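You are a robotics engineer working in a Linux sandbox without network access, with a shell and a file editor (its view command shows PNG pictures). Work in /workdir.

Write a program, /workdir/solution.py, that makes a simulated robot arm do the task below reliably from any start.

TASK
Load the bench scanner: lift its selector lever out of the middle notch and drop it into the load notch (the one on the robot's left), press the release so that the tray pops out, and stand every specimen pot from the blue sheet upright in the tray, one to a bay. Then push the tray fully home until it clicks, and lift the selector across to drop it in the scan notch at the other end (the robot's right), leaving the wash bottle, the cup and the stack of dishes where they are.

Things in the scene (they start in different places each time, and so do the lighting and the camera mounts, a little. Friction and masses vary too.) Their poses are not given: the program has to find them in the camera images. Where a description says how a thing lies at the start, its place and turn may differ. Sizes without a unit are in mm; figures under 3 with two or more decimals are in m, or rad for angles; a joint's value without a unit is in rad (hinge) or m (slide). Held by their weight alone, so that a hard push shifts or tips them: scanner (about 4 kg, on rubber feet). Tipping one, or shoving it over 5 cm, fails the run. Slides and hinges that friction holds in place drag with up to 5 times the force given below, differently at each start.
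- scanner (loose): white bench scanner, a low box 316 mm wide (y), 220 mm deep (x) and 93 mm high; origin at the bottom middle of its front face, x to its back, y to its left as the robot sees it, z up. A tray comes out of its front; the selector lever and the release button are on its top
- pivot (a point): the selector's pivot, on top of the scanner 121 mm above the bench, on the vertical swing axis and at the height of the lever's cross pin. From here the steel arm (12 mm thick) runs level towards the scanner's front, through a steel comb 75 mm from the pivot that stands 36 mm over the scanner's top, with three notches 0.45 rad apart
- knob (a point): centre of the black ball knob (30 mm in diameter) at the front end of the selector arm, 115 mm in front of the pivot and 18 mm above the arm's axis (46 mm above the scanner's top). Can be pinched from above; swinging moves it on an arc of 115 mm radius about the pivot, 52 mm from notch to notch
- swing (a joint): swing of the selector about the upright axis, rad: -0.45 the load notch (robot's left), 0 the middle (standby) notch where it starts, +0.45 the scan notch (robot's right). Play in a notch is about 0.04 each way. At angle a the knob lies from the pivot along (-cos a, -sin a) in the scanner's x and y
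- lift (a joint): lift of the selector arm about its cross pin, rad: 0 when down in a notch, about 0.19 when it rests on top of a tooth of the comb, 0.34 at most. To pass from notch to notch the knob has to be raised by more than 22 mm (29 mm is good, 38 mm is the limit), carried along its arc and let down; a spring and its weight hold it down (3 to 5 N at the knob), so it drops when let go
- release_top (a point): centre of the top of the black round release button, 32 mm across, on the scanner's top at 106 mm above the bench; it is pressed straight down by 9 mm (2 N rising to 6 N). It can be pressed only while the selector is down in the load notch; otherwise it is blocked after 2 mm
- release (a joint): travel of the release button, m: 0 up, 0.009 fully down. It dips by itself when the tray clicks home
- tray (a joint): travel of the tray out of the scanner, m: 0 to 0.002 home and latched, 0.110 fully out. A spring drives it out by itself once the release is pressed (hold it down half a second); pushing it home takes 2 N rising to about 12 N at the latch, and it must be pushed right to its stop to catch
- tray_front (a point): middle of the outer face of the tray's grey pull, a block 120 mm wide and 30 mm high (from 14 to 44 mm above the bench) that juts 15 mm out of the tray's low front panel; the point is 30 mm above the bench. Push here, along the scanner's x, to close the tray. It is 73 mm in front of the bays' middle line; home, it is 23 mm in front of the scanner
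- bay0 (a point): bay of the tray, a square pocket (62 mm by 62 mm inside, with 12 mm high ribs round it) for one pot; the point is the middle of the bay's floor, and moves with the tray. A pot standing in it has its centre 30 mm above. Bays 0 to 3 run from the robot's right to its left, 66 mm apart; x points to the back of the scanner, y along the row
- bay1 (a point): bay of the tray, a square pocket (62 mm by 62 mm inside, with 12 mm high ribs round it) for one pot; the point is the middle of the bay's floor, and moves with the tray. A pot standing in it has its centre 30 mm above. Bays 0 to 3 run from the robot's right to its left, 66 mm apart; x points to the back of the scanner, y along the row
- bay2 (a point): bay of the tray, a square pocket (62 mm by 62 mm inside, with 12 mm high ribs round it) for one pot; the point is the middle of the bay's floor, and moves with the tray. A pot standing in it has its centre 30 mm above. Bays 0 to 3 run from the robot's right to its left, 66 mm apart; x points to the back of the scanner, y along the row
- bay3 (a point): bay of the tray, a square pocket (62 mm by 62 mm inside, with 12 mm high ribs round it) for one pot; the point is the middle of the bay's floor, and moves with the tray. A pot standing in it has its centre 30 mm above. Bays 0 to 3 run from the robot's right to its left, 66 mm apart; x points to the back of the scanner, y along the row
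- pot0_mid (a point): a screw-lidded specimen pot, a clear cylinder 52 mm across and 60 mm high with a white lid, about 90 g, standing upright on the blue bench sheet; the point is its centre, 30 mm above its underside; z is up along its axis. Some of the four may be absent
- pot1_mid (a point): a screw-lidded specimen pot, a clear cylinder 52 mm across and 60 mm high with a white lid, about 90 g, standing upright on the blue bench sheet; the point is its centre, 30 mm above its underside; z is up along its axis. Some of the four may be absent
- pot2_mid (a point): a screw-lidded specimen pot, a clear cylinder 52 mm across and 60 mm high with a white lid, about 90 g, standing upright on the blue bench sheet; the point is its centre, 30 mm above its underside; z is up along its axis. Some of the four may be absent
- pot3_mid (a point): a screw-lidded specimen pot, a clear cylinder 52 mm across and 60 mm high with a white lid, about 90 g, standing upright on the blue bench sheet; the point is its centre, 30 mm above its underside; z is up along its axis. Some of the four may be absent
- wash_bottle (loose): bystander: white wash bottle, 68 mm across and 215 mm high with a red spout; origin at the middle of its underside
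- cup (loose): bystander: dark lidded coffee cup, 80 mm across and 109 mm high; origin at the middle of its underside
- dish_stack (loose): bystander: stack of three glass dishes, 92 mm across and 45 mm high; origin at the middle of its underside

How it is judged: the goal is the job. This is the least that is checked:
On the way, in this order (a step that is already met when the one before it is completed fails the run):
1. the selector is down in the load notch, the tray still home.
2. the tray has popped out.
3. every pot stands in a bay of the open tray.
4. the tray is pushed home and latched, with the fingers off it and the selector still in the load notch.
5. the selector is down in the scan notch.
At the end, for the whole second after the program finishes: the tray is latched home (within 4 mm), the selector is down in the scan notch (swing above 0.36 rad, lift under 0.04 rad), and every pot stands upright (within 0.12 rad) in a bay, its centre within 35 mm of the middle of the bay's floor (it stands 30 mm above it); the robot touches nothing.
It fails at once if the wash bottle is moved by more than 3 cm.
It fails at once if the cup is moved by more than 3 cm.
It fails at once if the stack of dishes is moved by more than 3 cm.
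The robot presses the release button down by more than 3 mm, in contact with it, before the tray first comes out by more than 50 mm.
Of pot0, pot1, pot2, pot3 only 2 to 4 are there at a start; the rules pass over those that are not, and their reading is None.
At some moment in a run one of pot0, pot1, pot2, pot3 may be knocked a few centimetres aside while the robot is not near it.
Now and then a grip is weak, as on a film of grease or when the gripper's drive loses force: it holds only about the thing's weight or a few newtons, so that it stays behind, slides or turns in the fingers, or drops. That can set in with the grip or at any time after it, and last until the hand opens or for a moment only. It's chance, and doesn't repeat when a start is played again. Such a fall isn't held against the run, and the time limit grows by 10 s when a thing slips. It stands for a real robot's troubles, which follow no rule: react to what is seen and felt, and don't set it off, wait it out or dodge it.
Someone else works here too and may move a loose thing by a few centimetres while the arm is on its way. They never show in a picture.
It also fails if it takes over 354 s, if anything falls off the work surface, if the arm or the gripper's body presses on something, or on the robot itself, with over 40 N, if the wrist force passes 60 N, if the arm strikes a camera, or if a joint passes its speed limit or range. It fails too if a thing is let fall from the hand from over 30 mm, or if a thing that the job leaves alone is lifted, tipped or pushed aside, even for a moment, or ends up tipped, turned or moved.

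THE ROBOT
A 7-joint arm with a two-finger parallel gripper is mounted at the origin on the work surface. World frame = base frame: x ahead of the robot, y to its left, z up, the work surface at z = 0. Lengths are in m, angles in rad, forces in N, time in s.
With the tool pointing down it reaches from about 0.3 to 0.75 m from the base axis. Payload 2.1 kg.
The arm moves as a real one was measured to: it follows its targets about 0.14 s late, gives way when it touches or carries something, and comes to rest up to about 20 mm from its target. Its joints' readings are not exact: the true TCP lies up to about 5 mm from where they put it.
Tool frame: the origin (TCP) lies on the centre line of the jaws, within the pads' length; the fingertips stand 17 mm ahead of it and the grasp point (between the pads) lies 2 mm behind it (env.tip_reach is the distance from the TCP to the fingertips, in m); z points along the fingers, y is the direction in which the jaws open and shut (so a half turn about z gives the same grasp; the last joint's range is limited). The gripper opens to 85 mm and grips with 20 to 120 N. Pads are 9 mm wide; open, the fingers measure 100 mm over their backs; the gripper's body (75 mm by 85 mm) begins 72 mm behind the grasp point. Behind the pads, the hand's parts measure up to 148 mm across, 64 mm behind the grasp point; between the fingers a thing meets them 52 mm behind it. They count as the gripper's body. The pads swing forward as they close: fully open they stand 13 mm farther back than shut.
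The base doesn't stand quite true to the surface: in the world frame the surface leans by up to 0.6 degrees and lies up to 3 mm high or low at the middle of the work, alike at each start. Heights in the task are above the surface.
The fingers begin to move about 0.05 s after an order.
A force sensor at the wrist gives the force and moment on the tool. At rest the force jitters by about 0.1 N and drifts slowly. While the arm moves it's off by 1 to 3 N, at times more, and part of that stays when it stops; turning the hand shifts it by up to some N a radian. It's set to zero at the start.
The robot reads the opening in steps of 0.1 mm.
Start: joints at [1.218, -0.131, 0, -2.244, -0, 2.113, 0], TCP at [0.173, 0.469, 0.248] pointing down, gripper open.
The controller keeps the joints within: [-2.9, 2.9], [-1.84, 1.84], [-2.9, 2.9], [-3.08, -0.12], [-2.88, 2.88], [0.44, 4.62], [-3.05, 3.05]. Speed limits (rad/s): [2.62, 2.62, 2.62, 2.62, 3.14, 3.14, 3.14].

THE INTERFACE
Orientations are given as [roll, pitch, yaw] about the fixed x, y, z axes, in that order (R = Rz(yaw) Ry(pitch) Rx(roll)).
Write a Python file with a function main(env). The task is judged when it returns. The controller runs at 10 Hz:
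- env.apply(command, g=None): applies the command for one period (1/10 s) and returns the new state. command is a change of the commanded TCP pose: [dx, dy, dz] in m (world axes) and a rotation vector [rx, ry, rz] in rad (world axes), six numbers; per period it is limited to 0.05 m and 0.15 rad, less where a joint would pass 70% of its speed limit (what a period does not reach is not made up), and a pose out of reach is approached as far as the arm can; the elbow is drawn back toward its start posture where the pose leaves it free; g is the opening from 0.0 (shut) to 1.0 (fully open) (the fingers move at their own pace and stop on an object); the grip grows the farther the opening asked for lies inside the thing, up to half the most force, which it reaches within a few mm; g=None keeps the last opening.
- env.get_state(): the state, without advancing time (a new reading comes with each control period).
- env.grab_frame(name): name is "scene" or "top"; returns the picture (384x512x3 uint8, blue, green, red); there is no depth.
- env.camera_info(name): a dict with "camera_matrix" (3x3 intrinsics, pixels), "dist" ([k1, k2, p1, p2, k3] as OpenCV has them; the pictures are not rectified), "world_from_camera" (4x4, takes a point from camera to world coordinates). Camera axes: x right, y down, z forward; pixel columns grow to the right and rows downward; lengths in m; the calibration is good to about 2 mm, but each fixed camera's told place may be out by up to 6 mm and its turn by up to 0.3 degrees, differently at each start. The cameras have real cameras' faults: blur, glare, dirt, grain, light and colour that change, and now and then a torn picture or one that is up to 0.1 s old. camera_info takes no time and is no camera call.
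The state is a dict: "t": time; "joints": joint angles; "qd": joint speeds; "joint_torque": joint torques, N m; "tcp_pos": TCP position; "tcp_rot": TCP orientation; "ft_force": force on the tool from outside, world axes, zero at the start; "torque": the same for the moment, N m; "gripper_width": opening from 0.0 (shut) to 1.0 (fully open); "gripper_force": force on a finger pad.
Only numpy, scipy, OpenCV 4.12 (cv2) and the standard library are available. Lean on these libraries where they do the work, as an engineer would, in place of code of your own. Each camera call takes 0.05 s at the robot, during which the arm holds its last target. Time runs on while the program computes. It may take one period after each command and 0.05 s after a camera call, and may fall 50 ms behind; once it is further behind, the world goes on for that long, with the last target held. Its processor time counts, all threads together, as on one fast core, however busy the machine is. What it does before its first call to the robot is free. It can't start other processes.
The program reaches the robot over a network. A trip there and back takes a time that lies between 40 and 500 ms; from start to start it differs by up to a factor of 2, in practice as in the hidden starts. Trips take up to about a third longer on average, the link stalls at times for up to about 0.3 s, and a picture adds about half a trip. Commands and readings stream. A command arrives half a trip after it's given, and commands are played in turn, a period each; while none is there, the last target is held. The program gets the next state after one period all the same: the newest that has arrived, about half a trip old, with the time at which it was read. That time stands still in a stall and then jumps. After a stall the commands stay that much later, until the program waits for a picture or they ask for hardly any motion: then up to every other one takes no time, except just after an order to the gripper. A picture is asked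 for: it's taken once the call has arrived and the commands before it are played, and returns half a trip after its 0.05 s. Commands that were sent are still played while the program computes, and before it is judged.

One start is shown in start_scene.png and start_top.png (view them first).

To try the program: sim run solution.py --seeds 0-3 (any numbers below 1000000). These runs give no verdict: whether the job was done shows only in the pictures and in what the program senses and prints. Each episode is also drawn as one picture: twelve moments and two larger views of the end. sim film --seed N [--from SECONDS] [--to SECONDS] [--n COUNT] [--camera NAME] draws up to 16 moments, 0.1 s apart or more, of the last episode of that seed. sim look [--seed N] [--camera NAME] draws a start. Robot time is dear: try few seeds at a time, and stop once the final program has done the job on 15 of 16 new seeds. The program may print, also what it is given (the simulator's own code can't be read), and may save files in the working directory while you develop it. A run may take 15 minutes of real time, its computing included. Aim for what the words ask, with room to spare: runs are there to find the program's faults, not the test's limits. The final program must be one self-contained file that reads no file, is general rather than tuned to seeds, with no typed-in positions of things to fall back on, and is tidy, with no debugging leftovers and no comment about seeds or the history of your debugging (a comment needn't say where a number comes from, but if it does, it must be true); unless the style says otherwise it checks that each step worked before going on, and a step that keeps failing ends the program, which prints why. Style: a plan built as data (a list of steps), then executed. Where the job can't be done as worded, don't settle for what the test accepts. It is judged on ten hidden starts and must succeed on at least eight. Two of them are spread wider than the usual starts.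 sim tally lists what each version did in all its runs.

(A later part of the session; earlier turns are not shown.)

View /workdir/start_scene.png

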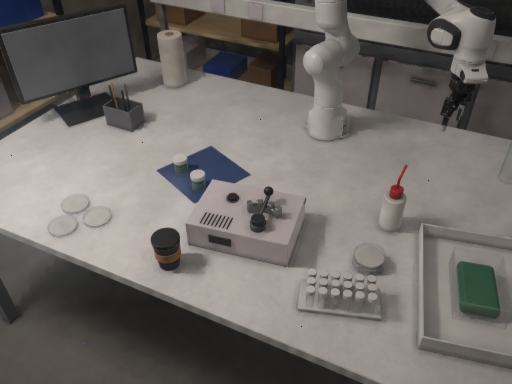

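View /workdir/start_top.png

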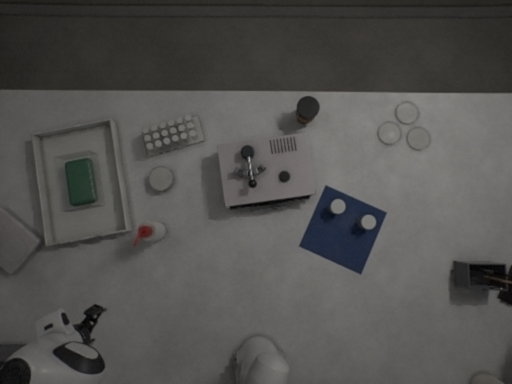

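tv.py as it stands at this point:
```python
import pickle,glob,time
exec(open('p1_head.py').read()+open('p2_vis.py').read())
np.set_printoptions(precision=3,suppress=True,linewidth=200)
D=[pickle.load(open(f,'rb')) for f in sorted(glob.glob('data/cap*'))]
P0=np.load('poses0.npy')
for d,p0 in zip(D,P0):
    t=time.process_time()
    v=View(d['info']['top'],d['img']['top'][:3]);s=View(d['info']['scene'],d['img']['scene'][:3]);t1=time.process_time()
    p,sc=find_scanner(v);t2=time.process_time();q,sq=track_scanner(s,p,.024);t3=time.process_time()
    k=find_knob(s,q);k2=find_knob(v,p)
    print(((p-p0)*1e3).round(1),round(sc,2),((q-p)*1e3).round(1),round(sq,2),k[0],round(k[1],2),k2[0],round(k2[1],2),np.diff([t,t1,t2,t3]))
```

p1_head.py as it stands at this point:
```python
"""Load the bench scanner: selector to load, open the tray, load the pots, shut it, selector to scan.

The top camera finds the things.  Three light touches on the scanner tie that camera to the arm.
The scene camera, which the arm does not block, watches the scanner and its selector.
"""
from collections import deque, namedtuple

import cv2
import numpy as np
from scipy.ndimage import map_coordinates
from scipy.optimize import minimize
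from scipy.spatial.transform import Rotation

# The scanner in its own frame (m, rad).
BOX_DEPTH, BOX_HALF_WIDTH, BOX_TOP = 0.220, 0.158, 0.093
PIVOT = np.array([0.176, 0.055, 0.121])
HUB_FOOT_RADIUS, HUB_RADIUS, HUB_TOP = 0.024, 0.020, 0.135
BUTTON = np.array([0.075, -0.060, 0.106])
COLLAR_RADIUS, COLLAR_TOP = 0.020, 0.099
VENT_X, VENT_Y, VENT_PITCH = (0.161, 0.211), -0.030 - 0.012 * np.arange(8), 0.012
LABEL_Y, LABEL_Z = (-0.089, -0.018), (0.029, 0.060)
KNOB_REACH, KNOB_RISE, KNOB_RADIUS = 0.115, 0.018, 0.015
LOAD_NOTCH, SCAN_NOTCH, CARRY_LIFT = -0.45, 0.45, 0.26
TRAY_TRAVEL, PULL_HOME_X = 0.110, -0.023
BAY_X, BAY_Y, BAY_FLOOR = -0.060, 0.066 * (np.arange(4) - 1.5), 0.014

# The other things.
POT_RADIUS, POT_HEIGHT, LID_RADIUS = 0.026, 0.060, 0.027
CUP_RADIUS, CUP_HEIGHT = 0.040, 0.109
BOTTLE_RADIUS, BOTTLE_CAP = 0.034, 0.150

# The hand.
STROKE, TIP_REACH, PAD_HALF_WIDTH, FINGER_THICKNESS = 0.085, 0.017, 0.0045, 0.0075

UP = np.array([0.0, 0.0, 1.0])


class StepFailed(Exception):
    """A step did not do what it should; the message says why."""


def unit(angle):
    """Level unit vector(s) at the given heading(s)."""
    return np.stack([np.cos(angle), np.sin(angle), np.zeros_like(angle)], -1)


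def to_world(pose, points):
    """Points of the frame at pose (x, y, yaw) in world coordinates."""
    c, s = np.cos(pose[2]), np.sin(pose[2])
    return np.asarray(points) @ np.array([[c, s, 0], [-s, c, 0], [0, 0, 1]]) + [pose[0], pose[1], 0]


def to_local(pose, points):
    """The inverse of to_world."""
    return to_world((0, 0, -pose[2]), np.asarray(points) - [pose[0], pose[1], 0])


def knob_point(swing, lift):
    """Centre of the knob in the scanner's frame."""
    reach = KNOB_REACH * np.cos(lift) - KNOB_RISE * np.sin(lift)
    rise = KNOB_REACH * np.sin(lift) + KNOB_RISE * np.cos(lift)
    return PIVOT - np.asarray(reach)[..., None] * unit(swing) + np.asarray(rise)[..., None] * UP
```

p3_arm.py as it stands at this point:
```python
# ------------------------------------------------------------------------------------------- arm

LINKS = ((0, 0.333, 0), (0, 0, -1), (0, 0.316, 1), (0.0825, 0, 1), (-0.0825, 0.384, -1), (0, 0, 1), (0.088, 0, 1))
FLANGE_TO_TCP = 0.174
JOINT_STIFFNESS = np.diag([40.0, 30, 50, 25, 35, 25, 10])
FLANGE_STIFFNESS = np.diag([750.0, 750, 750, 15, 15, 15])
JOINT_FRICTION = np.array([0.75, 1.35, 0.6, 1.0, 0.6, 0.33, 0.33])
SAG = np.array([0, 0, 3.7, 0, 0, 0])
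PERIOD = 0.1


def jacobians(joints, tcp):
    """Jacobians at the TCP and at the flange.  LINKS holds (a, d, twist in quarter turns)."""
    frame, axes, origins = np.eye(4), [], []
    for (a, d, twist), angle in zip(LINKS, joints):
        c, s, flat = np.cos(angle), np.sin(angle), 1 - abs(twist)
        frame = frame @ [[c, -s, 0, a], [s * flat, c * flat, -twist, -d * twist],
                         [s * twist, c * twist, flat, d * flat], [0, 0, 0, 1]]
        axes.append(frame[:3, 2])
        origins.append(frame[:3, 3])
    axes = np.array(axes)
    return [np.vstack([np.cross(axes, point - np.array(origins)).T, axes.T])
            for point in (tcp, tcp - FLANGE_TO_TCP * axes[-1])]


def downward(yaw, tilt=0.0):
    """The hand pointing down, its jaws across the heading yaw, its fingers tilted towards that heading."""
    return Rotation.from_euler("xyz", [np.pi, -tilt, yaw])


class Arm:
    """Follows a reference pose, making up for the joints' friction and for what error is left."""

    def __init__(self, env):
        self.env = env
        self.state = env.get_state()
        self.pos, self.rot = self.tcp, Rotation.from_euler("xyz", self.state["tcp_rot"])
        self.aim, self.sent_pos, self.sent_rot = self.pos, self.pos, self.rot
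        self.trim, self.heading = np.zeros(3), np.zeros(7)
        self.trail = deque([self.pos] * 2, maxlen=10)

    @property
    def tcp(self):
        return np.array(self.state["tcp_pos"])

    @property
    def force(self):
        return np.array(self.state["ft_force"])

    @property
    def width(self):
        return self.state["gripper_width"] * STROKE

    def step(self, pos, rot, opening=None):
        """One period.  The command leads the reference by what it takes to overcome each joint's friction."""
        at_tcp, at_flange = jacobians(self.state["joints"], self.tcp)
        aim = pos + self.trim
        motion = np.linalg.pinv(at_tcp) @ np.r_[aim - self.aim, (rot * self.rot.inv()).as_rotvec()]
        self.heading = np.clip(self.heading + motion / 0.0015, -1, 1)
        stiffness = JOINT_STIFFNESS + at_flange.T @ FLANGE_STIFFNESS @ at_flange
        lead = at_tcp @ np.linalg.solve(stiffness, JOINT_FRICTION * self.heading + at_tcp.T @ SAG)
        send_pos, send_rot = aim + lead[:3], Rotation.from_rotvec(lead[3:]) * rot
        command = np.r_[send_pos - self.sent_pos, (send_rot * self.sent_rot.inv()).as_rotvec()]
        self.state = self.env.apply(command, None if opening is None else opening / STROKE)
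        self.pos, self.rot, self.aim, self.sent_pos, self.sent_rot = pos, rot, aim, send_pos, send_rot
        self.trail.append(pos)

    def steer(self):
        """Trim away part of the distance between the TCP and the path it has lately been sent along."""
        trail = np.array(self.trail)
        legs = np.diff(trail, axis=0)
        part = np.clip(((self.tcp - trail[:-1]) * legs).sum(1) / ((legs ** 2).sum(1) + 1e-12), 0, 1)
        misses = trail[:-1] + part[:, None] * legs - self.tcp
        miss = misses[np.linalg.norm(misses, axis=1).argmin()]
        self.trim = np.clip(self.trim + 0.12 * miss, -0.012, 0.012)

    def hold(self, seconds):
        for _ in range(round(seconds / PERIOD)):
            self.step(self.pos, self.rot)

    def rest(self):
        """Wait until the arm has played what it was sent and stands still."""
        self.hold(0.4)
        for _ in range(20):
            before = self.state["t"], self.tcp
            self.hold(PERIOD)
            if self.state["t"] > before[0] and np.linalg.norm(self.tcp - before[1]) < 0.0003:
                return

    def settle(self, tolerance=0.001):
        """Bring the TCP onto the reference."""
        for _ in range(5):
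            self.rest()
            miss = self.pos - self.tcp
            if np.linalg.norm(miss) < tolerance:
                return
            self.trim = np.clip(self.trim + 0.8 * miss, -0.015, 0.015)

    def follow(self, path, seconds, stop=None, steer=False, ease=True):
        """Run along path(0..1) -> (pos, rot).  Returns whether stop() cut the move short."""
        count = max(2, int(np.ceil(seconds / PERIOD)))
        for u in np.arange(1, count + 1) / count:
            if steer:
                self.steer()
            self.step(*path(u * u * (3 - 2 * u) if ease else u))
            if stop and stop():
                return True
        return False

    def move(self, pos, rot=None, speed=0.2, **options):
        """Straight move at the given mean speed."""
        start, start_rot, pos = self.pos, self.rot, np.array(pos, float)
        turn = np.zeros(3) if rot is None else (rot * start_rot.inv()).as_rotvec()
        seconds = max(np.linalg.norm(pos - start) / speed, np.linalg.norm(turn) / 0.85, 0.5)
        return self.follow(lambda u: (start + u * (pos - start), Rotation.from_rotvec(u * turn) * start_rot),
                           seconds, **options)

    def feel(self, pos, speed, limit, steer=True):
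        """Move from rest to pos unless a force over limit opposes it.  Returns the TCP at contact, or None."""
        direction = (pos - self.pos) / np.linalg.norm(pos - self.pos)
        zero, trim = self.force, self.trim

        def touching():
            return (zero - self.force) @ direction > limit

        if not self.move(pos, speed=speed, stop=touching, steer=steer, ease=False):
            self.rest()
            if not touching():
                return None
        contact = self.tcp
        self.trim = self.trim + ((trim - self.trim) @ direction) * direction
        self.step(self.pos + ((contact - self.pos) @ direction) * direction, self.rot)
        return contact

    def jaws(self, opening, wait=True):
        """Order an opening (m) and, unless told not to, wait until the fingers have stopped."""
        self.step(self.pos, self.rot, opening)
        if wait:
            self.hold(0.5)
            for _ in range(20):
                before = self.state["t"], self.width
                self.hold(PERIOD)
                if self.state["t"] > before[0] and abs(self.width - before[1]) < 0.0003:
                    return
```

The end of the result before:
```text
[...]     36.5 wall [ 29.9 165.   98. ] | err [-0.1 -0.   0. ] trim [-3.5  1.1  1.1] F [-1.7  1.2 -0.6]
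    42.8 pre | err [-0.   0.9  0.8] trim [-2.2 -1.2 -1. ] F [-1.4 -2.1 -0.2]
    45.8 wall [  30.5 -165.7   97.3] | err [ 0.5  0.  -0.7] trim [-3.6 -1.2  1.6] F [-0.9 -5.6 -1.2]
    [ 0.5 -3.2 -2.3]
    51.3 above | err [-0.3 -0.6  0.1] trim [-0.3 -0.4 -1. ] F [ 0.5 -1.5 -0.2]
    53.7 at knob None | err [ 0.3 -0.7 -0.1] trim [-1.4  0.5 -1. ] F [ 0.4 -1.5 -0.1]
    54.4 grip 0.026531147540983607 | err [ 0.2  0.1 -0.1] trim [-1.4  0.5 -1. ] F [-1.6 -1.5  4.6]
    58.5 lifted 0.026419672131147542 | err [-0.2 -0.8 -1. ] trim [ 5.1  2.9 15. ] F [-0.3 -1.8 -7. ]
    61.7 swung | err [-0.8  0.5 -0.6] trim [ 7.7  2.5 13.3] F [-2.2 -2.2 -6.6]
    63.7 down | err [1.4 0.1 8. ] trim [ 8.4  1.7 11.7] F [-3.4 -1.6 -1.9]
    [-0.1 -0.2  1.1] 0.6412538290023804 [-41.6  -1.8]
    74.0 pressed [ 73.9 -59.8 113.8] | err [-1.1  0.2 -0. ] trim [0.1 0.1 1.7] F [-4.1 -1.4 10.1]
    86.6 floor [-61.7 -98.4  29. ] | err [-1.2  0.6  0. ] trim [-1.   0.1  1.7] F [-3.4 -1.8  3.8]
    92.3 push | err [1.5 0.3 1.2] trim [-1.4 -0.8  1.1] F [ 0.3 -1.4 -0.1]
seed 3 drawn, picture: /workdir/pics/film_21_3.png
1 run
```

```bash
cd /workdir; cat > sh.py <<'E'
import pickle,glob,cv2,numpy as np,sys
np.set_printoptions(precision=1,suppress=True,linewidth=200)
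d=pickle.load(open(glob.glob('d_*')[0],'rb'));L=d['log']
for l in L[(L[:,0]>53)&(L[:,0]<66)|(L[:,0]>92)|(L[:,0]>71)&(L[:,0]<76)][::2]:print('%.1f'%l[0],l[1:4]*1e3,(l[4:7]-l[1:4])*1e3,l[7:10],l[10:14]*1e3,l[14].round(1))
o=[]
for i in(2,3):
    t,s=d['V'][i];o.append(np.hstack([cv2.resize(x,None,fx=4,fy=4,interpolation=cv2.INTER_CUBIC) for x in(t[120:290,170:400],s[120:290,150:380])]))
cv2.imwrite('z.png',np.vstack(o))
E
python3 sh.py
```

View /workdir/z.png

View /workdir/pics/film_21_3.png

```text
53.1 [571.9 121.9 134.7] [ 0.1 -0.5  0.2] [ 0.2 -1.4 -0.3] [-1.4  0.5 -1.  55. ] 0.0
53.3 [571.9 121.9 134.7] [ 0.3 -0.5 -0.1] [ 0.5 -1.5 -0.2] [-1.4  0.5 -1.  55. ] 0.0
53.5 [571.9 121.9 134.7] [ 0.3 -0.6 -0.1] [ 0.4 -1.5 -0.1] [-1.4  0.5 -1.  55. ] 0.0
53.7 [571.9 121.9 134.7] [ 0.3 -0.7 -0.1] [ 0.4 -1.5 -0.1] [-1.4  0.5 -1.  55. ] 0.0
53.9 [571.9 121.9 134.7] [ 0.4 -0.8 -0.1] [ 0.3 -1.6 -0.2] [-1.4  0.5 -1.  55. ] 0.0
54.1 [571.9 121.9 134.7] [ 0.4 -0.6 -0.1] [-0.4  0.3  1.2] [-1.4  0.5 -1.  30.4] 1.2
54.3 [571.9 121.9 134.7] [ 0.2  0.1 -0.1] [-1.6 -1.5  4.5] [-1.4  0.5 -1.  26.5] 58.8
54.5 [572.  121.9 135.2] [ 0.1  0.1 -0.7] [-1.8 -1.4  4.5] [-1.4  0.5 -1.  26.5] 58.8
54.7 [572.8 121.9 139.3] [-0.6  0.1 -4.7] [-1.7 -1.4  4.6] [-1.4  0.5 -1.  26.5] 58.8
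54.9 [574.2 121.9 145.8] [ -1.9   0.1 -10.5] [-0.2 -0.8 -0.7] [-1.4  0.5 -1.  26.4] 59.0
55.1 [576.3 121.8 153. ] [ -3.8   0.1 -16.8] [ 0.7 -0.7 -3.8] [-1.4  0.5 -1.  26.4] 59.2
55.3 [578.6 121.8 159.2] [ -5.4  -0.1 -19.6] [ 0.4 -0.9 -4.1] [-1.4  0.5 -1.  26.4] 59.2
55.5 [580.2 121.8 163.1] [ -6.1  -0.1 -19.6] [-0.6 -0.5 -4.9] [-1.4  0.5 -1.  26.4] 59.3
55.7 [580.4 121.8 163.6] [ -5.4  -0.1 -16.3] [-0.3 -0.9 -5.2] [-1.4  0.5 -1.  26.4] 59.3
55.9 [580.4 121.8 163.6] [ -4.9  -0.2 -14.4] [-0.4 -0.5 -5.5] [-1.4  0.5 -1.  26.4] 59.3
56.1 [580.4 121.8 163.6] [ -4.9  -0.3 -14.3] [-0.4 -0.8 -5.5] [-1.4  0.5 -1.  26.4] 59.3
56.3 [580.4 121.8 163.6] [ -4.9  -0.3 -14.3] [-0.4 -0.6 -5.6] [ 2.5  0.7 10.4 26.4] 59.3
56.5 [580.4 121.8 163.6] [-3.1 -0.7 -8.7] [-0.4 -1.2 -6.3] [ 2.5  0.7 10.4 26.4] 59.4
56.7 [580.4 121.8 163.6] [-1.9 -0.9 -5.2] [-0.  -0.9 -7.3] [ 2.5  0.7 10.4 26.4] 59.4
56.9 [580.4 121.8 163.6] [-1.9 -0.9 -5.2] [-0.1 -0.8 -7.3] [ 4.   1.4 14.6 26.4] 59.4
57.1 [580.4 121.8 163.6] [-1.7 -0.9 -4.8] [-0.1 -1.1 -7.9] [ 4.   1.4 14.6 26.4] 59.4
57.3 [580.4 121.8 163.6] [-0.9 -0.9 -2.7] [-0.2 -0.9 -7.3] [ 4.   1.4 14.6 26.4] 59.4
57.5 [580.4 121.8 163.6] [-0.7 -0.9 -2.3] [-0.3 -1.  -7.4] [ 4.   1.4 14.6 26.4] 59.4
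57.7 [580.4 121.8 163.6] [-0.7 -0.9 -2.3] [-0.2 -1.1 -7.4] [ 4.6  2.1 15.  26.4] 59.4
57.9 [580.4 121.8 163.6] [-0.6 -0.9 -2. ] [-0.2 -1.4 -7.6] [ 4.6  2.1 15.  26.4] 59.4
58.1 [580.4 121.8 163.6] [-0.5 -0.9 -1.8] [-0.1 -1.4 -7.5] [ 5.1  2.9 15.  26.4] 59.4
58.3 [580.4 121.8 163.6] [-0.5 -0.9 -1.7] [-0.1 -1.6 -7.7] [ 5.1  2.9 15.  26.4] 59.4
58.5 [580.4 121.8 163.6] [-0.3 -0.8 -1.2] [-0.4 -1.7 -7.1] [ 5.1  2.9 15.  26.4] 59.4
58.7 [580.4 122.2 163.6] [-0.1 -1.2 -0.9] [-0.3 -1.8 -7.2] [ 5.1  3.  12.  26.4] 59.5
58.9 [580.5 124.7 163.6] [-0.2 -3.7 -0.9] [-0.4 -2.  -7.3] [ 5.1  3.2 12.  26.4] 59.5
59.1 [580.8 129.3 163.6] [-0.8 -7.3 -1.3] [ 1.3 -1.8 -7.6] [ 5.2  3.3 12.  26.4] 59.4
59.3 [581.4 135.3 163.6] [-1.5 -9.5 -1.8] [ 0.6 -1.9 -7.6] [ 5.3  3.3 12.  26.4] 59.5
59.5 [582.6 142.  163.6] [ -2.3 -10.7  -1.8] [-0.  -2.4 -7.2] [ 5.4  3.3 12.  26.4] 59.5
59.7 [584.2 149.  163.6] [ -3.3 -11.4  -1.9] [-0.6 -1.9 -6.4] [ 5.6  3.3 12.  26.4] 59.5
59.9 [586.2 155.6 163.6] [ -4.1 -10.6  -1.9] [-0.8 -1.  -7.2] [ 5.8  3.2 12.  26.4] 59.5
60.1 [588.4 161.2 163.6] [-4.6 -9.5 -1.9] [-1.1 -2.  -6.8] [ 6.1  3.2 12.  26.4] 59.5
60.3 [590.2 165.4 163.6] [-4.4 -7.3 -1.9] [-1.9 -1.2 -7.7] [ 6.3  3.1 12.  26.4] 59.5
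60.5 [591.3 167.7 163.6] [-3.4 -4.2 -1.9] [-2.2 -1.6 -7.1] [ 6.6  3.  12.  26.4] 59.5
60.7 [591.5 168.  163.6] [-2.  -1.  -1.9] [-2.1 -1.8 -7.1] [ 6.8  2.9 12.  26.4] 59.5
60.9 [591.5 168.  163.6] [-1.4  0.4 -1.8] [-2.3 -2.  -6.2] [ 6.8  2.9 12.  26.4] 59.5
61.1 [591.5 168.  163.6] [-1.2  0.6 -1.7] [-2.3 -1.7 -6.1] [ 6.8  2.9 12.  26.4] 59.5
61.3 [591.5 168.  163.6] [-1.2  0.6 -1.6] [-2.4 -1.9 -6.3] [ 7.7  2.5 13.3 26.4] 59.5
61.5 [591.5 168.  163.6] [-0.9  0.5 -1. ] [-2.1 -2.2 -6.3] [ 7.7  2.5 13.3 26.4] 59.5
61.7 [591.5 168.  163.6] [-0.8  0.5 -0.6] [-2.2 -2.2 -6.6] [ 7.7  2.5 13.3 26.4] 59.5
61.9 [590.9 168.3 162.3] [-0.3  0.3  0.6] [-2.3 -1.9 -6.6] [ 7.9  2.3 12.  26.4] 59.5
62.1 [589.6 168.9 158.7] [ 0.9 -0.3  3.8] [-2.6 -1.7 -6.4] [ 8.   2.3 11.9 26.4] 59.6
62.3 [588.  169.7 153.7] [ 2.  -0.9  7.3] [-2.4 -1.7 -5.9] [ 8.1  2.2 11.9 26.4] 59.6
62.5 [586.4 170.5 148. ] [ 2.4 -1.1  9.8] [-3.  -1.9 -4.7] [ 8.2  2.1 11.8 26.4] 59.7
62.7 [585.2 171.1 142.4] [ 2.4 -1.1 11.3] [-2.7 -1.9 -4.4] [ 8.3  2.1 11.8 26.4] 59.8
62.9 [584.3 171.6 137.8] [ 2.4 -0.7 12.2] [-2.7 -1.3 -2.6] [ 8.4  2.  11.8 26.4] 59.9
63.1 [583.9 171.8 135. ] [ 2.1 -0.2 11.5] [-3.5 -1.9 -2.6] [ 8.4  1.8 11.7 26.4] 60.0
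63.3 [583.8 171.8 134.7] [1.5 0.  8.9] [-3.1 -1.7 -1.9] [ 8.4  1.7 11.7 26.4] 60.0
63.5 [583.8 171.8 134.7] [1.4 0.1 8. ] [-3.5 -1.6 -1.8] [ 8.4  1.7 11.7 26.4] 60.0
63.7 [583.8 171.8 134.7] [1.4 0.1 8. ] [-3.4 -1.6 -1.9] [ 8.4  1.7 11.7 26.4] 60.0
63.9 [583.8 171.8 134.7] [1.4 0.1 8. ] [-3.3 -1.5 -1.9] [ 8.4  1.7 11.7 26.4] 60.0
64.1 [583.8 171.8 134.7] [5.7 1.4 9.3] [ 0.2 -2.1  0.2] [ 8.4  1.7 11.7 52.2] 0.0
64.3 [583.8 171.8 134.7] [6.6 1.7 9.6] [ 0.1 -1.8 -0. ] [ 8.4  1.7 11.7 55. ] 0.0
64.5 [583.8 171.8 140.2] [6.7 1.7 4. ] [ 0.1 -1.9  0. ] [ 8.4  1.7 11.7 55. ] 0.0
64.7 [583.8 171.8 172.3] [  7.3   1.9 -27.4] [-0.3 -1.9 -0.8] [ 8.4  1.7 11.7 55. ] 0.0
64.9 [583.8 171.8 204.4] [ 10.1   2.6 -46.6] [-0.7 -1.8 -0.7] [ 8.4  1.7 11.7 55. ] 0.0
65.1 [583.8 171.8 210. ] [ 12.3   3.2 -16.9] [-0.3 -2.2  0.1] [ 8.4  1.7 11.7 55. ] 0.0
65.3 [583.8 171.8 210. ] [11.8  3.  12.3] [-0.8 -1.8  0.8] [ 8.4  1.7 11.7 55. ] 0.0
65.5 [583.8 171.8 210. ] [10.9  2.7 16.5] [-0.1 -1.8 -0.3] [ 8.4  1.7 11.7 55. ] 0.0
71.1 [584.9   6.8 133.7] [ 0.9 -0.3  0.2] [ 0.5 -1.4  0. ] [-2.7  1.1  1.7  0. ] 0.0
71.3 [584.9   6.8 132.2] [ 0.8 -0.1  1.8] [ 0.5 -1.5 -0.1] [-2.8  1.1  1.7  0. ] 0.0
71.5 [584.9   6.8 129.2] [1.  0.3 5.2] [ 0.3 -1.4 -0.1] [-3.   1.1  1.6  0. ] 0.0
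71.7 [584.9   6.8 126.2] [0.8 0.3 8. ] [ 0.5 -1.4  0.1] [-3.2  1.   1.4  0. ] 0.0
71.8 [584.9   6.8 123.2] [ 0.6  0.4 10.7] [ 0.4 -1.3 -0.4] [-3.4  1.   1.4  0. ] 0.0
72.1 [584.9   6.8 120.2] [-1.2  0.5 10.5] [ 0.3 -1.7 -0.4] [-3.4  0.8  1.3  0. ] 0.0
72.3 [584.9   6.8 117.2] [-1.8  0.5 11.2] [ 0.2 -1.6 -0.1] [-3.1  0.7  1.3  0. ] 0.0
72.5 [584.9   6.8 114.2] [-2.   0.4 10.5] [ 0.6 -1.1  0.4] [-2.6  0.6  1.3  0. ] 0.0
72.7 [584.9   6.8 111.2] [-1.7  0.3 10.7] [ 0.4 -1.2  0.3] [-2.2  0.5  1.3  0. ] 0.0
72.9 [584.9   6.8 108.2] [-1.6  0.3 12.4] [-1.  -1.5  3.2] [-1.8  0.5  1.3  0. ] 1.5
73.1 [584.9   6.8 105.2] [-1.6  0.3 15.3] [-1.1 -1.4  3.4] [-1.4  0.4  1.3  0. ] 1.7
73.3 [584.9   6.8 102.2] [-1.6  0.3 17. ] [-1.2 -2.1  4.2] [-1.   0.3  0.7  0. ] 2.0
73.5 [584.9   6.8  99.2] [-1.6  0.2 17.8] [-1.8 -1.5  4.8] [-0.6  0.3 -0.2  0. ] 2.5
73.7 [584.9   6.8  96.2] [-1.3  0.3 17.6] [-1.5 -1.1  4.4] [-0.2  0.2 -1.2 -0. ] 2.3
73.9 [584.9   6.8  93.2] [-1.1  0.2 18.3] [-4.1 -1.3 10. ] [ 0.1  0.1 -2.2  0. ] 5.2
74.1 [584.9   6.8 111.4] [-1.2  0.2 -0. ] [-4.1 -1.3 10.4] [0.1 0.1 1.7 0. ] 5.2
74.3 [584.9   6.8 111.4] [-1.1  0.2 -0. ] [-4.2 -1.2 10.5] [0.1 0.1 1.7 0. ] 5.5
74.5 [584.9   6.8 111.4] [-1.2  0.3  4.1] [-2.3 -1.5  4. ] [ 0.1  0.1  1.7 -0. ] 1.9
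74.7 [584.9   6.8 111.4] [-1.2  0.3  5.6] [-1.6 -1.8  3. ] [ 0.1  0.1  1.7 -0. ] 1.5
74.9 [584.9   6.8 134.4] [ -1.2   0.3 -17.3] [-1.6 -1.7  3.1] [ 0.1  0.1  1.7 -0. ] 1.5
75.1 [584.9   6.8 177. ] [ -1.1   0.3 -58.7] [-1.5 -1.9  0.8] [ 0.1  0.1  1.7 -0. ] 1.2
75.3 [584.9   6.8 200. ] [  1.9   0.6 -64.8] [ 0.7 -1.4 -0.6] [0.1 0.1 1.7 0. ] 0.0
75.5 [572.8   4.6 200.8] [ 17.3   3.3 -22.3] [ 0.8 -1.4 -0.4] [0.1 0.1 1.7 0. ] 0.0
75.7 [540.8  -1.2 202.8] [49.5  9.3  2.5] [ 0.8 -1.1  1.3] [0.1 0.1 1.7 0. ] 0.0
75.9 [494.9  -9.5 205.7] [80.4 15.2 -1.5] [ 0.5 -1.3 -0.1] [0.1 0.1 1.7 0. ] 0.0
92.2 [310.4  69.3  37.7] [1.5 0.3 1.2] [ 0.4 -1.5 -0. ] [-1.4 -0.8  1.1  0. ] 0.0
94.2 [312.9  69.3  37.7] [-1.   0.3  1.2] [ 0.2 -1.3 -0.1] [-1.6 -0.9  0.9  0. ] 0.0
94.4 [317.9  69.2  37.7] [-5.9  0.1  1.2] [ 0.2 -1.3 -0. ] [-1.6 -0.9  0.6  0. ] 0.0
94.6 [322.9  69.2  37.7] [-7.9 -0.4  2.3] [-0.1 -1.1  0.1] [-1.6 -0.9  0.3  0. ] 0.0
94.8 [327.9  69.2  37.7] [-7.9 -0.6  2.8] [ 0.5 -1.2  0.4] [-1.6 -0.8 -0.3  0. ] 0.0
95.0 [332.9  69.1  37.7] [-7.9 -0.7  2.2] [ 0.4 -1.2 -0.2] [-1.6 -0.6 -0.9  0. ] 0.0
95.2 [337.9  69.1  37.7] [-7.8 -0.9  1.5] [ 0.2 -1.2 -0. ] [-1.6 -0.4 -1.4  0. ] 0.0
95.4 [342.9  69.   37.7] [-7.6 -0.9  0.8] [ 0.6 -1.1 -0.5] [-1.6 -0.2 -1.7  0. ] 0.0
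95.6 [347.9  69.   37.7] [-8.5 -0.6  0.3] [-0.1 -1.9 -0.3] [-1.6  0.  -1.9  0. ] 0.0
95.8 [352.9  68.9  37.7] [-8.2 -0.  -0.1] [ 0.5 -1.6  0.3] [-1.6  0.2 -1.9  0. ] 0.0
96.0 [357.9  68.9  37.7] [-8.3  0.7 -0.1] [ 0.1 -1.6  0.1] [-1.6  0.1 -1.9  0. ] 0.0
96.2 [362.9  68.8  37.7] [-8.4  1.5 -0.1] [ 0.1 -1.9  0.1] [-1.6 -0.1 -1.9  0. ] 0.0
96.4 [367.9  68.8  37.7] [-8.8  2.  -0.1] [ 0.2 -1.2  0.2] [-1.6 -0.4 -1.9  0. ] 0.0
96.6 [372.9  68.7  37.7] [-8.5  1.3 -0.1] [ 0.5 -1.4  0.3] [-1.6 -0.9 -1.8  0. ] 0.0
96.8 [377.9  68.7  37.7] [-8.4  0.3 -0. ] [ 0.3 -1.5  0.2] [-1.6 -1.1 -1.8  0. ] 0.0
97.0 [382.9  68.6  37.7] [-11.2   0.1  -0.2] [-1.5 -1.1  1.1] [-1.6 -1.2 -1.8 -0. ] 1.0
97.2 [387.9  68.6  37.7] [-12.9   0.   -0.2] [-2.  -0.3  1.3] [-1.6 -1.2 -1.7 -0. ] 1.1
97.4 [392.9  68.5  37.7] [-13.2  -0.   -0.2] [-2.5 -0.2  1. ] [-1.6 -1.1 -1.7 -0. ] 1.3
97.6 [397.9  68.5  37.7] [-13.5  -0.1  -0.2] [-2.4  0.5  1.6] [-1.6 -1.1 -1.7 -0. ] 1.4
97.8 [402.9  68.5  37.7] [-14.6  -0.1  -0.2] [-2.   0.2  1.1] [-1.6 -1.  -1.6 -0. ] 1.4
98.0 [407.9  68.4  37.7] [-14.5  -0.2  -0.2] [-2.2  0.4  1.9] [-1.6 -1.  -1.6 -0. ] 1.6
98.2 [412.9  68.4  37.7] [-15.1  -0.2  -0.2] [-2.6 -0.4  1. ] [-1.6 -0.9 -1.5 -0. ] 1.7
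98.4 [417.9  68.3  37.7] [-15.4  -0.3  -0.2] [-3.2  0.1  1.3] [-1.6 -0.8 -1.5 -0. ] 1.8
98.6 [422.9  68.3  37.7] [-16.3  -0.3  -0.2] [-3.  -0.1  1.5] [-1.6 -0.7 -1.4 -0. ] 1.9
98.8 [427.9  68.2  37.7] [-16.4  -0.3  -0.2] [-3.6 -0.4  1.9] [-1.6 -0.6 -1.4 -0. ] 2.0
99.0 [432.9  68.2  37.7] [-17.3  -0.3  -0.2] [-3.6 -0.1  1.7] [-1.6 -0.5 -1.4 -0. ] 2.1
99.2 [437.9  68.1  37.7] [-17.9  -0.4  -0.1] [-4.  -0.1  1.5] [-1.6 -0.4 -1.3 -0. ] 2.2
99.4 [442.9  68.1  37.7] [-18.6  -0.4  -0.1] [-4.4  0.1  2. ] [-1.6 -0.2 -1.3 -0. ] 2.3
99.6 [447.9  68.   37.7] [-19.3  -0.4  -0.1] [-4.4  0.   2. ] [-1.6 -0.1 -1.3 -0. ] 2.4
99.8 [452.9  68.   37.7] [-19.2  -0.5  -0.1] [-4.4 -0.6  2.3] [-1.6  0.  -1.2 -0. ] 2.5
100.0 [457.9  67.9  37.7] [-19.8  -0.5  -0.1] [-5.1 -0.2  2.2] [-1.6  0.2 -1.2 -0. ] 2.6
100.2 [462.9  67.9  37.7] [-20.1  -0.5  -0.1] [-5.1 -0.6  2.3] [-1.6  0.4 -1.2 -0. ] 2.7
100.4 [467.9  67.8  37.7] [-20.8  -0.5  -0.1] [-5.2 -0.2  2.3] [-1.6  0.5 -1.2 -0. ] 2.8
100.6 [472.9  67.8  37.7] [-21.9  -0.6  -0.1] [-6.5 -0.5  3.2] [-1.6  0.7 -1.1 -0. ] 3.3
100.8 [477.9  67.8  37.7] [-24.   -0.5  -0. ] [-7.1 -0.1  2.8] [-1.5  0.9 -1.1 -0. ] 3.6
101.0 [482.9  67.7  37.7] [-25.6  -0.5  -0. ] [-8.1 -1.4  3.8] [-1.   1.1 -1.1 -0. ] 3.9
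101.2 [487.9  67.7  37.7] [-26.9  -0.6   0. ] [-7.9 -0.8  3.6] [-0.2  1.3 -1.1 -0. ] 4.2
101.4 [492.9  67.6  37.7] [-27.7  -0.6   0.1] [-7.1 -1.2  1.6] [ 0.9  1.4 -1.1 -0. ] 3.7
101.6 [497.9  67.6  37.7] [-25.2  -0.7  -0. ] [-7.2 -1.1  2.3] [ 1.9  1.6 -1.1 -0. ] 3.9
101.8 [500.4  67.5  37.7] [-21.3  -0.7   0. ] [-7.1 -1.5  2.8] [ 2.2  1.7 -1.1 -0. ] 3.6
102.0 [500.4  67.5  37.7] [-19.7  -0.8   0.1] [-9.5 -1.5  4.6] [ 2.2  1.7 -1.1 -0. ] 5.1
102.2 [500.4  67.5  37.7] [-19.7  -0.7   0.1] [-9.6 -1.2  4.7] [ 2.2  1.7 -1.1 -0. ] 5.1
```

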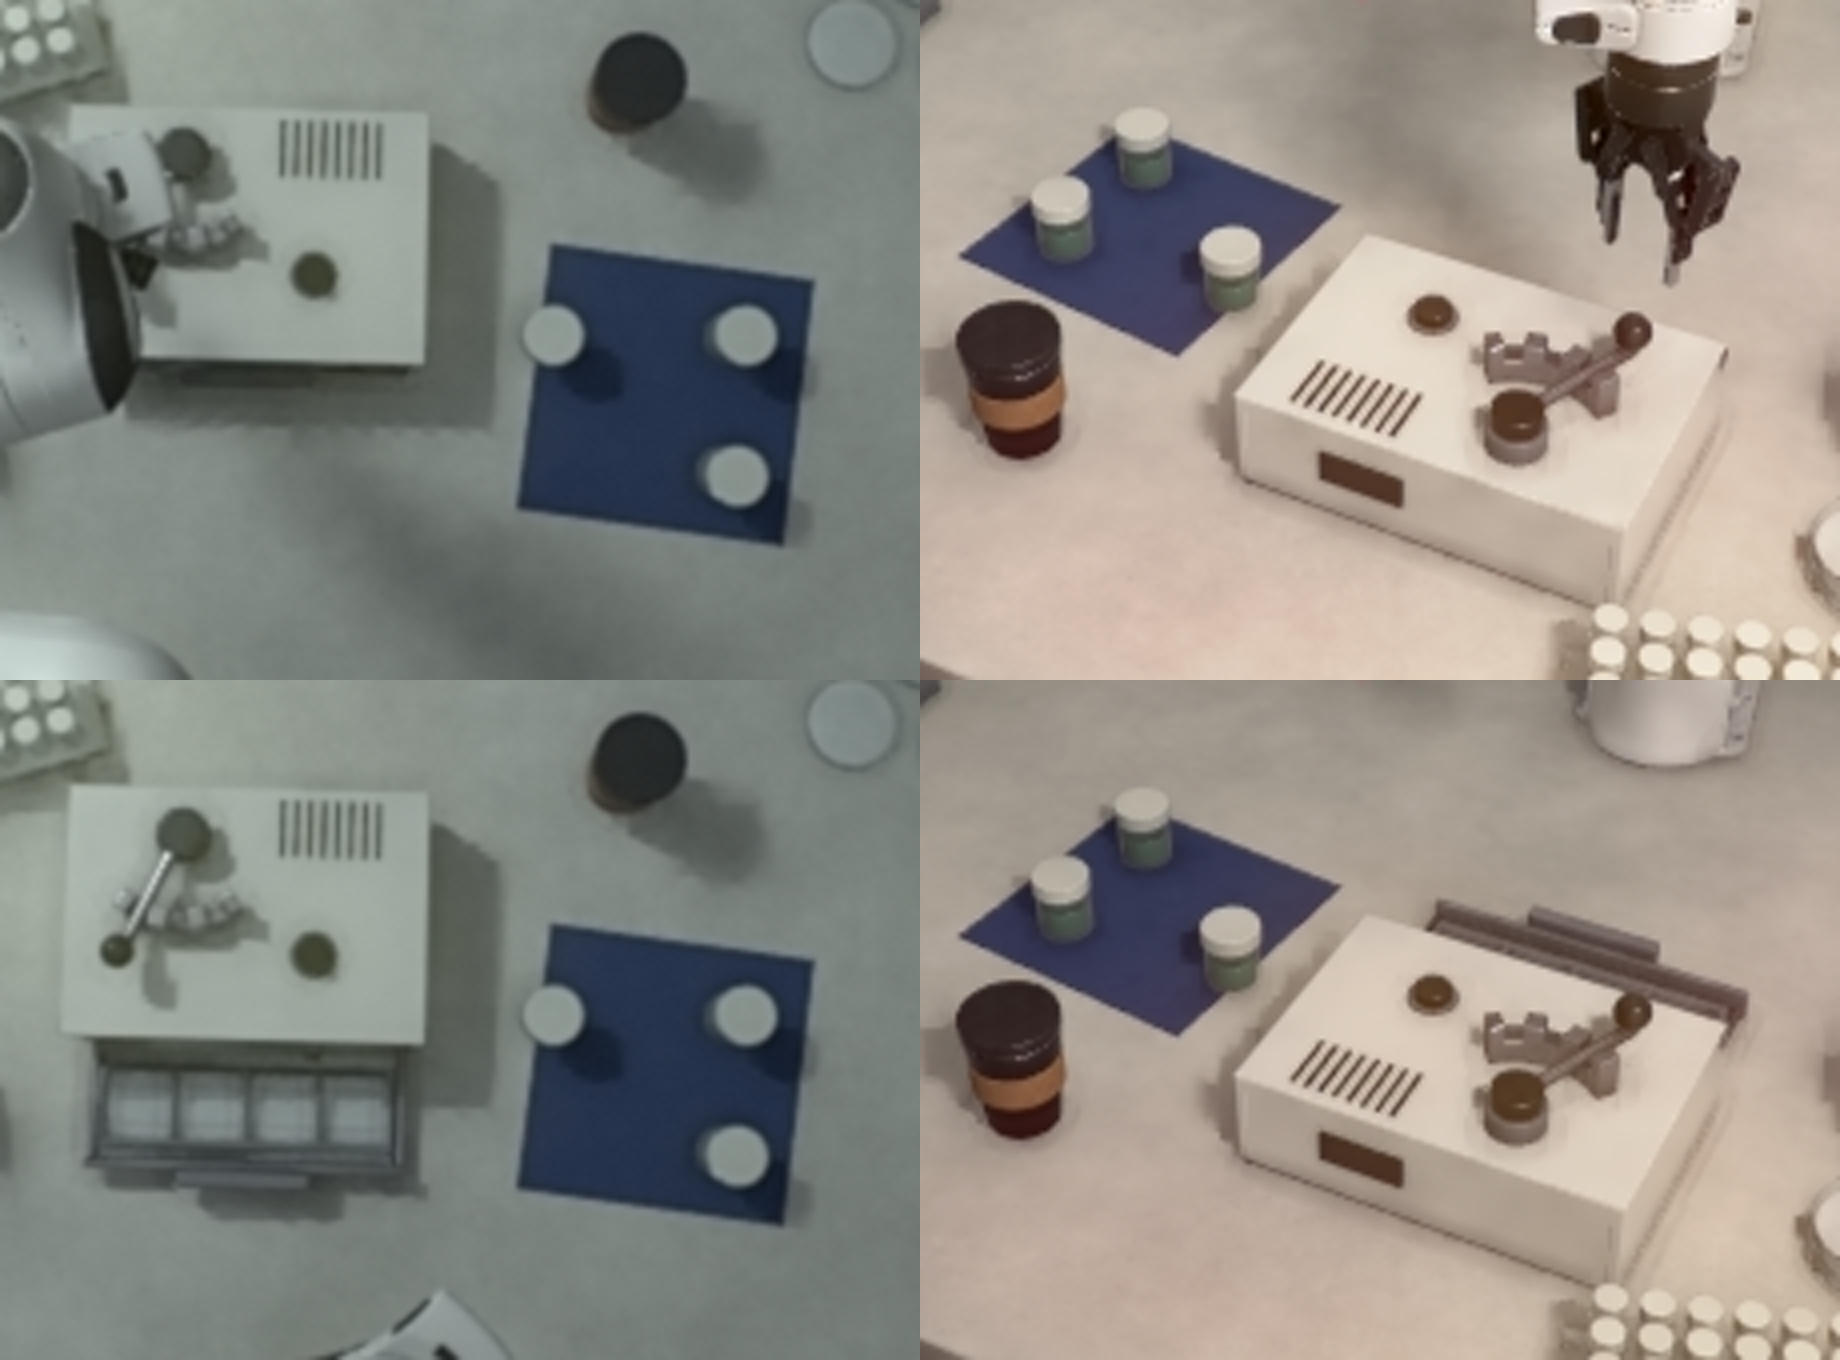

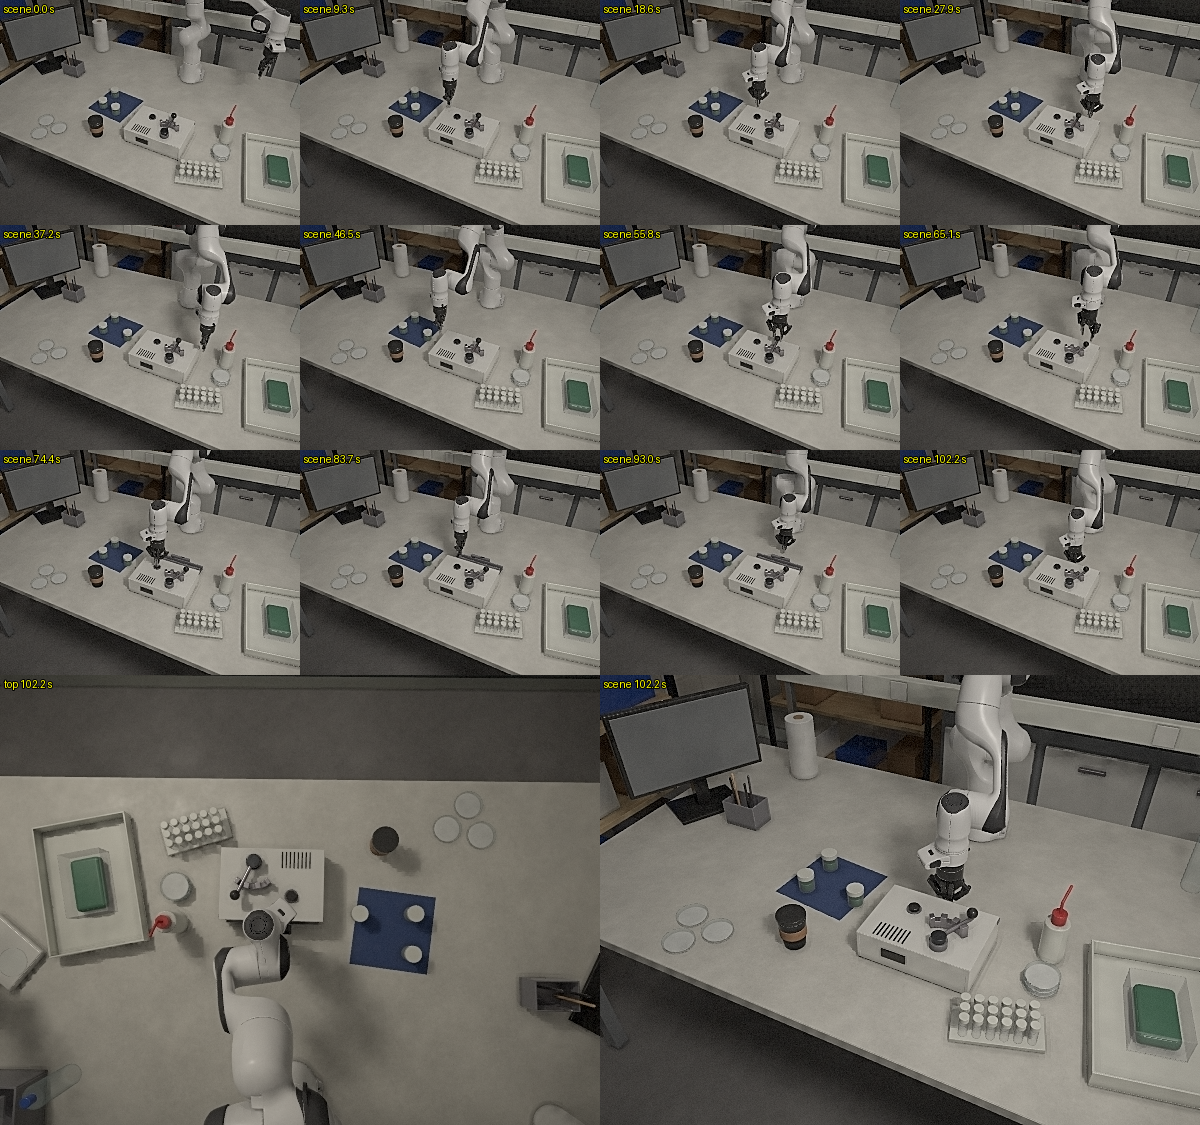

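```bash
cd /workdir; python3 - <<'E'
s=open('p1_head.py').read()
s=s.replace("BAY_FLOOR = -0.060, 0.066 * (np.arange(4) - 1.5), 0.014","BAY_FLOOR = -0.060, 0.066 * (np.arange(4) - 1.5), 0.012")
s=s.replace("STROKE, TIP_REACH, PAD_HALF_WIDTH, FINGER_THICKNESS = 0.085, 0.017, 0.0045, 0.0075","STROKE, TIP_REACH, FINGER_HALF_WIDTH = 0.085, 0.017, 0.0073")
s=s.replace("TRAY_TRAVEL, PULL_HOME_X = 0.110, -0.023","TRAY_TRAVEL, TRAY_HALF_WIDTH, PULL_HOME_X = 0.110, 0.142, -0.023")
open('p1_head.py','w').write(s)
s=open('p3_arm.py').read()
s=s.replace("""np.zeros(3), np.zeros(7)
""","""np.zeros(3), np.zeros(7)
        self.load = 0.0  # expected downward pull on the hand
""")
s=s.replace("at_tcp.T @ SAG)","at_tcp[2] * (SAG + self.load))").replace("SAG = np.array([0, 0, 3.7, 0, 0, 0])","SAG = 3.7  # the arm droops as if this many newtons hung from it")
s=s.replace("self.trim + 0.12 * miss, -0.012, 0.012","self.trim + 0.12 * miss, -0.015, 0.015")
open('p3_arm.py','w').write(s)
E
cat > p2b_vis.py <<'E'
def rim_score(view, centres, radius, drop, softness):
    """How well level discs at these centres stand out bright.  Their side, drop high, shows towards the camera."""
    normals = unit(np.linspace(0, 2 * np.pi, 32, endpoint=False))
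    centres = np.atleast_2d(centres)
    rims = centres[:, None] + radius * normals - drop * ((view.eye - centres) @ normals.T > 0)[..., None] * UP
    step = view.sample(rims - 0.003 * normals) - view.sample(rims + 0.003 * normals)
    return np.tanh(step / softness).mean(axis=1)


def find_lids(view, height, low, high):
    """Pot lids at this height in the box low..high, as (centre, score), best first."""
    xs, ys = (np.arange(a, b, 0.003) for a, b in zip(low, high))
    plan = view.sample(grid(xs, ys, [height])).reshape(len(xs), len(ys))
    angles = np.linspace(0, 2 * np.pi, 24, endpoint=False)

    def shifted(offset):
        return cv2.warpAffine(plan, np.array([[1, 0, -offset[1]], [0, 1, -offset[0]]]), plan.shape[::-1],
                              borderMode=cv2.BORDER_REPLICATE)

    rough = sum(np.tanh((shifted(n * (LID_RADIUS - 0.004) / 0.003) - shifted(n * (LID_RADIUS + 0.005) / 0.003)) / 0.06)
                for n in unit(angles)) / len(angles)
    rows, cols = np.nonzero((rough == cv2.dilate(rough, np.ones((19, 19)))) & (rough > 0.35))
    lids = []
    for i in np.argsort(-rough[rows, cols])[:12]:
        spot, _ = climb(lambda xy: rim_score(view, [*xy, height], LID_RADIUS, 0.006, 0.25)[0],
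                        np.array([xs[rows[i]], ys[cols[i]]]), np.full(2, 0.0015))
        centre = np.array([*spot, height])
        lids.append((centre, rim_score(view, centre, LID_RADIUS, 0.006, 0.06)[0]))
    return sorted(lids, key=lambda lid: -lid[1])


def on_blue(view, centre):
    """Whether the blue sheet shows round the lid at centre."""
    pixels = view.project(centre + (LID_RADIUS + 0.014) * unit(np.linspace(0, 2 * np.pi, 24, endpoint=False)))
    blue, _, red = (map_coordinates(plane, pixels.T[::-1], order=1, mode="nearest") for plane in cv2.split(view.colour))
    tint = np.median(view.colour[..., 0]) / np.median(view.colour[..., 2])
    return np.mean(blue > 1.3 * tint * red) > 0.25


def find_cup(view, pose):
    """Centre of the cup's lid: the best large dark disc that is not on the scanner."""
    for spot in dark_discs(view, CUP_RADIUS, CUP_HEIGHT, 8):
        rim = -rim_score(view, spot, CUP_RADIUS, 0.0, 0.1)[0]
        if box_distance(to_local(pose, spot), *BOX) > 0.02 and rim > 0.5:
            return spot
    return None


def find_bottle(view):
    """Centre of the wash bottle's red cap."""
    blue, green, red = cv2.split(cv2.GaussianBlur(view.balanced, (0, 0), 2))
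    row, col = np.unravel_index((red - 2 * green + blue / 2).argmax(), red.shape)
    return view.on_plane((col, row), BOTTLE_CAP)


E
python3 - <<'E'
s=open('/workdir/p1_head.py').read()
s=s.replace('''def knob_point''','''def box_distance(points, centre, half):
    """Level distance from points to an axis-aligned rectangle."""
    return np.linalg.norm(np.maximum(abs(np.asarray(points)[..., :2] - centre) - half, 0), axis=-1)


def knob_point''')
s=s.replace('''
# The other things.''','''BOX = ((BOX_DEPTH / 2, 0), (BOX_DEPTH / 2, BOX_HALF_WIDTH))  # footprints: centre, half sizes
TRAY = ((-0.066, 0), (0.066, TRAY_HALF_WIDTH))

# The other things.''')
open('/workdir/p1_head.py','w').write(s)
E
cat > tv3.py <<'E'
import pickle,glob,time
exec(''.join(open(f).read() for f in('p1_head.py','p2_vis.py','p2b_vis.py')))
np.set_printoptions(precision=3,suppress=True,linewidth=200)
D=[pickle.load(open(f,'rb')) for f in sorted(glob.glob('data/cap*'))]
V=[View(d['info']['top'],d['img']['top'][:3]) for d in D]
d=pickle.load(open(glob.glob('d_*')[0],'rb'));V.append(View(d['info']['top'],[d['V'][3][0]]))
for v in V:
    p,_=find_scanner(v);t=time.process_time();L=find_lids(v,.06,(.2,-.7),(.9,.35))
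    print([(round(float(s),2),int(on_blue(v,c))) for c,s in L][:7],round(time.process_time()-t,2),find_cup(v,p),find_bottle(v))
E
python3 tv3.py
```

```text
[(1.0, 1), (1.0, 1), (1.0, 1), (1.0, 1), (1.0, 1), (1.0, 1), (1.0, 1)] 0.07 [ 0.763 -0.214  0.109] [0.48  0.397 0.15 ]
[(1.0, 1), (1.0, 1), (1.0, 1), (0.68, 0), (0.65, 0), (0.61, 0), (0.55, 0)] 0.09 [ 0.754 -0.247  0.109] [0.453 0.398 0.15 ]
[(1.0, 1), (1.0, 1), (1.0, 0), (1.0, 0), (0.68, 0), (0.67, 0), (0.62, 0)] 0.07 [ 0.733 -0.244  0.109] [0.476 0.363 0.15 ]
[(1.0, 1), (1.0, 1), (1.0, 1), (0.68, 0), (0.59, 0), (0.59, 0), (0.57, 0)] 0.08 [ 0.757 -0.268  0.109] [0.503 0.379 0.15 ]
[(1.0, 1), (1.0, 1), (0.75, 0), (0.67, 0), (0.64, 0), (0.6, 0), (0.58, 0)] 0.07 [ 0.754 -0.268  0.109] [0.47  0.404 0.15 ]
[(1.0, 1), (1.0, 1), (1.0, 1), (1.0, 1), (0.74, 0), (0.72, 0), (0.65, 0)] 0.08 [ 0.766 -0.283  0.109] [0.488 0.368 0.15 ]
[(1.0, 1), (1.0, 1), (1.0, 1), (1.0, 1), (1.0, 1), (0.72, 0), (0.71, 0)] 0.08 [ 0.727 -0.199  0.109] [0.362 0.285 0.15 ]
[(1.0, 1), (1.0, 1), (1.0, 1), (0.68, 0), (0.63, 0), (0.62, 0), (0.57, 0)] 0.08 [ 0.748 -0.256  0.109] [0.515 0.332 0.15 ]
[(1.0, 1), (1.0, 1), (1.0, 1), (1.0, 1), (1.0, 1), (1.0, 1), (0.68, 0)] 0.08 [ 0.73  -0.253  0.109] [0.498 0.396 0.15 ]
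[(1.0, 1), (1.0, 1), (1.0, 1), (1.0, 1), (0.76, 0), (0.75, 0), (0.68, 0)] 0.08 [ 0.724 -0.25   0.109] [0.486 0.361 0.15 ]
[(1.0, 1), (1.0, 1), (1.0, 1), (1.0, 1), (0.72, 0), (0.71, 0), (0.68, 0)] 0.07 [ 0.733 -0.259  0.109] [0.444 0.389 0.15 ]
[(1.0, 1), (1.0, 1), (0.71, 0), (0.61, 0), (0.59, 0), (0.57, 0), (0.51, 0)] 0.07 None [0.453 0.373 0.15 ]
[(1.0, 1), (1.0, 1), (1.0, 1), (0.79, 0), (0.69, 0), (0.64, 0), (0.62, 0)] 0.08 [ 0.715 -0.247  0.109] [0.513 0.356 0.15 ]
[(1.0, 1), (1.0, 1), (1.0, 1), (1.0, 1), (0.7, 0), (0.59, 0), (0.55, 0)] 0.08 [ 0.742 -0.229  0.109] [0.539 0.406 0.15 ]
[(1.0, 1), (1.0, 1), (1.0, 1), (0.57, 0), (0.56, 0), (0.53, 0), (0.52, 0)] 0.07 [ 0.799 -0.223  0.109] [0.482 0.38  0.15 ]
[(1.0, 1), (1.0, 1), (1.0, 1), (0.7, 0), (0.66, 0), (0.61, 0), (0.54, 0)] 0.08 [ 0.385 -0.307  0.109] [0.442 0.368 0.15 ]
[(1.0, 1), (1.0, 1), (1.0, 1), (0.92, 0), (0.85, 0), (0.83, 0), (0.82, 0)] 0.08 [ 0.757 -0.268  0.109] [0.503 0.379 0.15 ]
```

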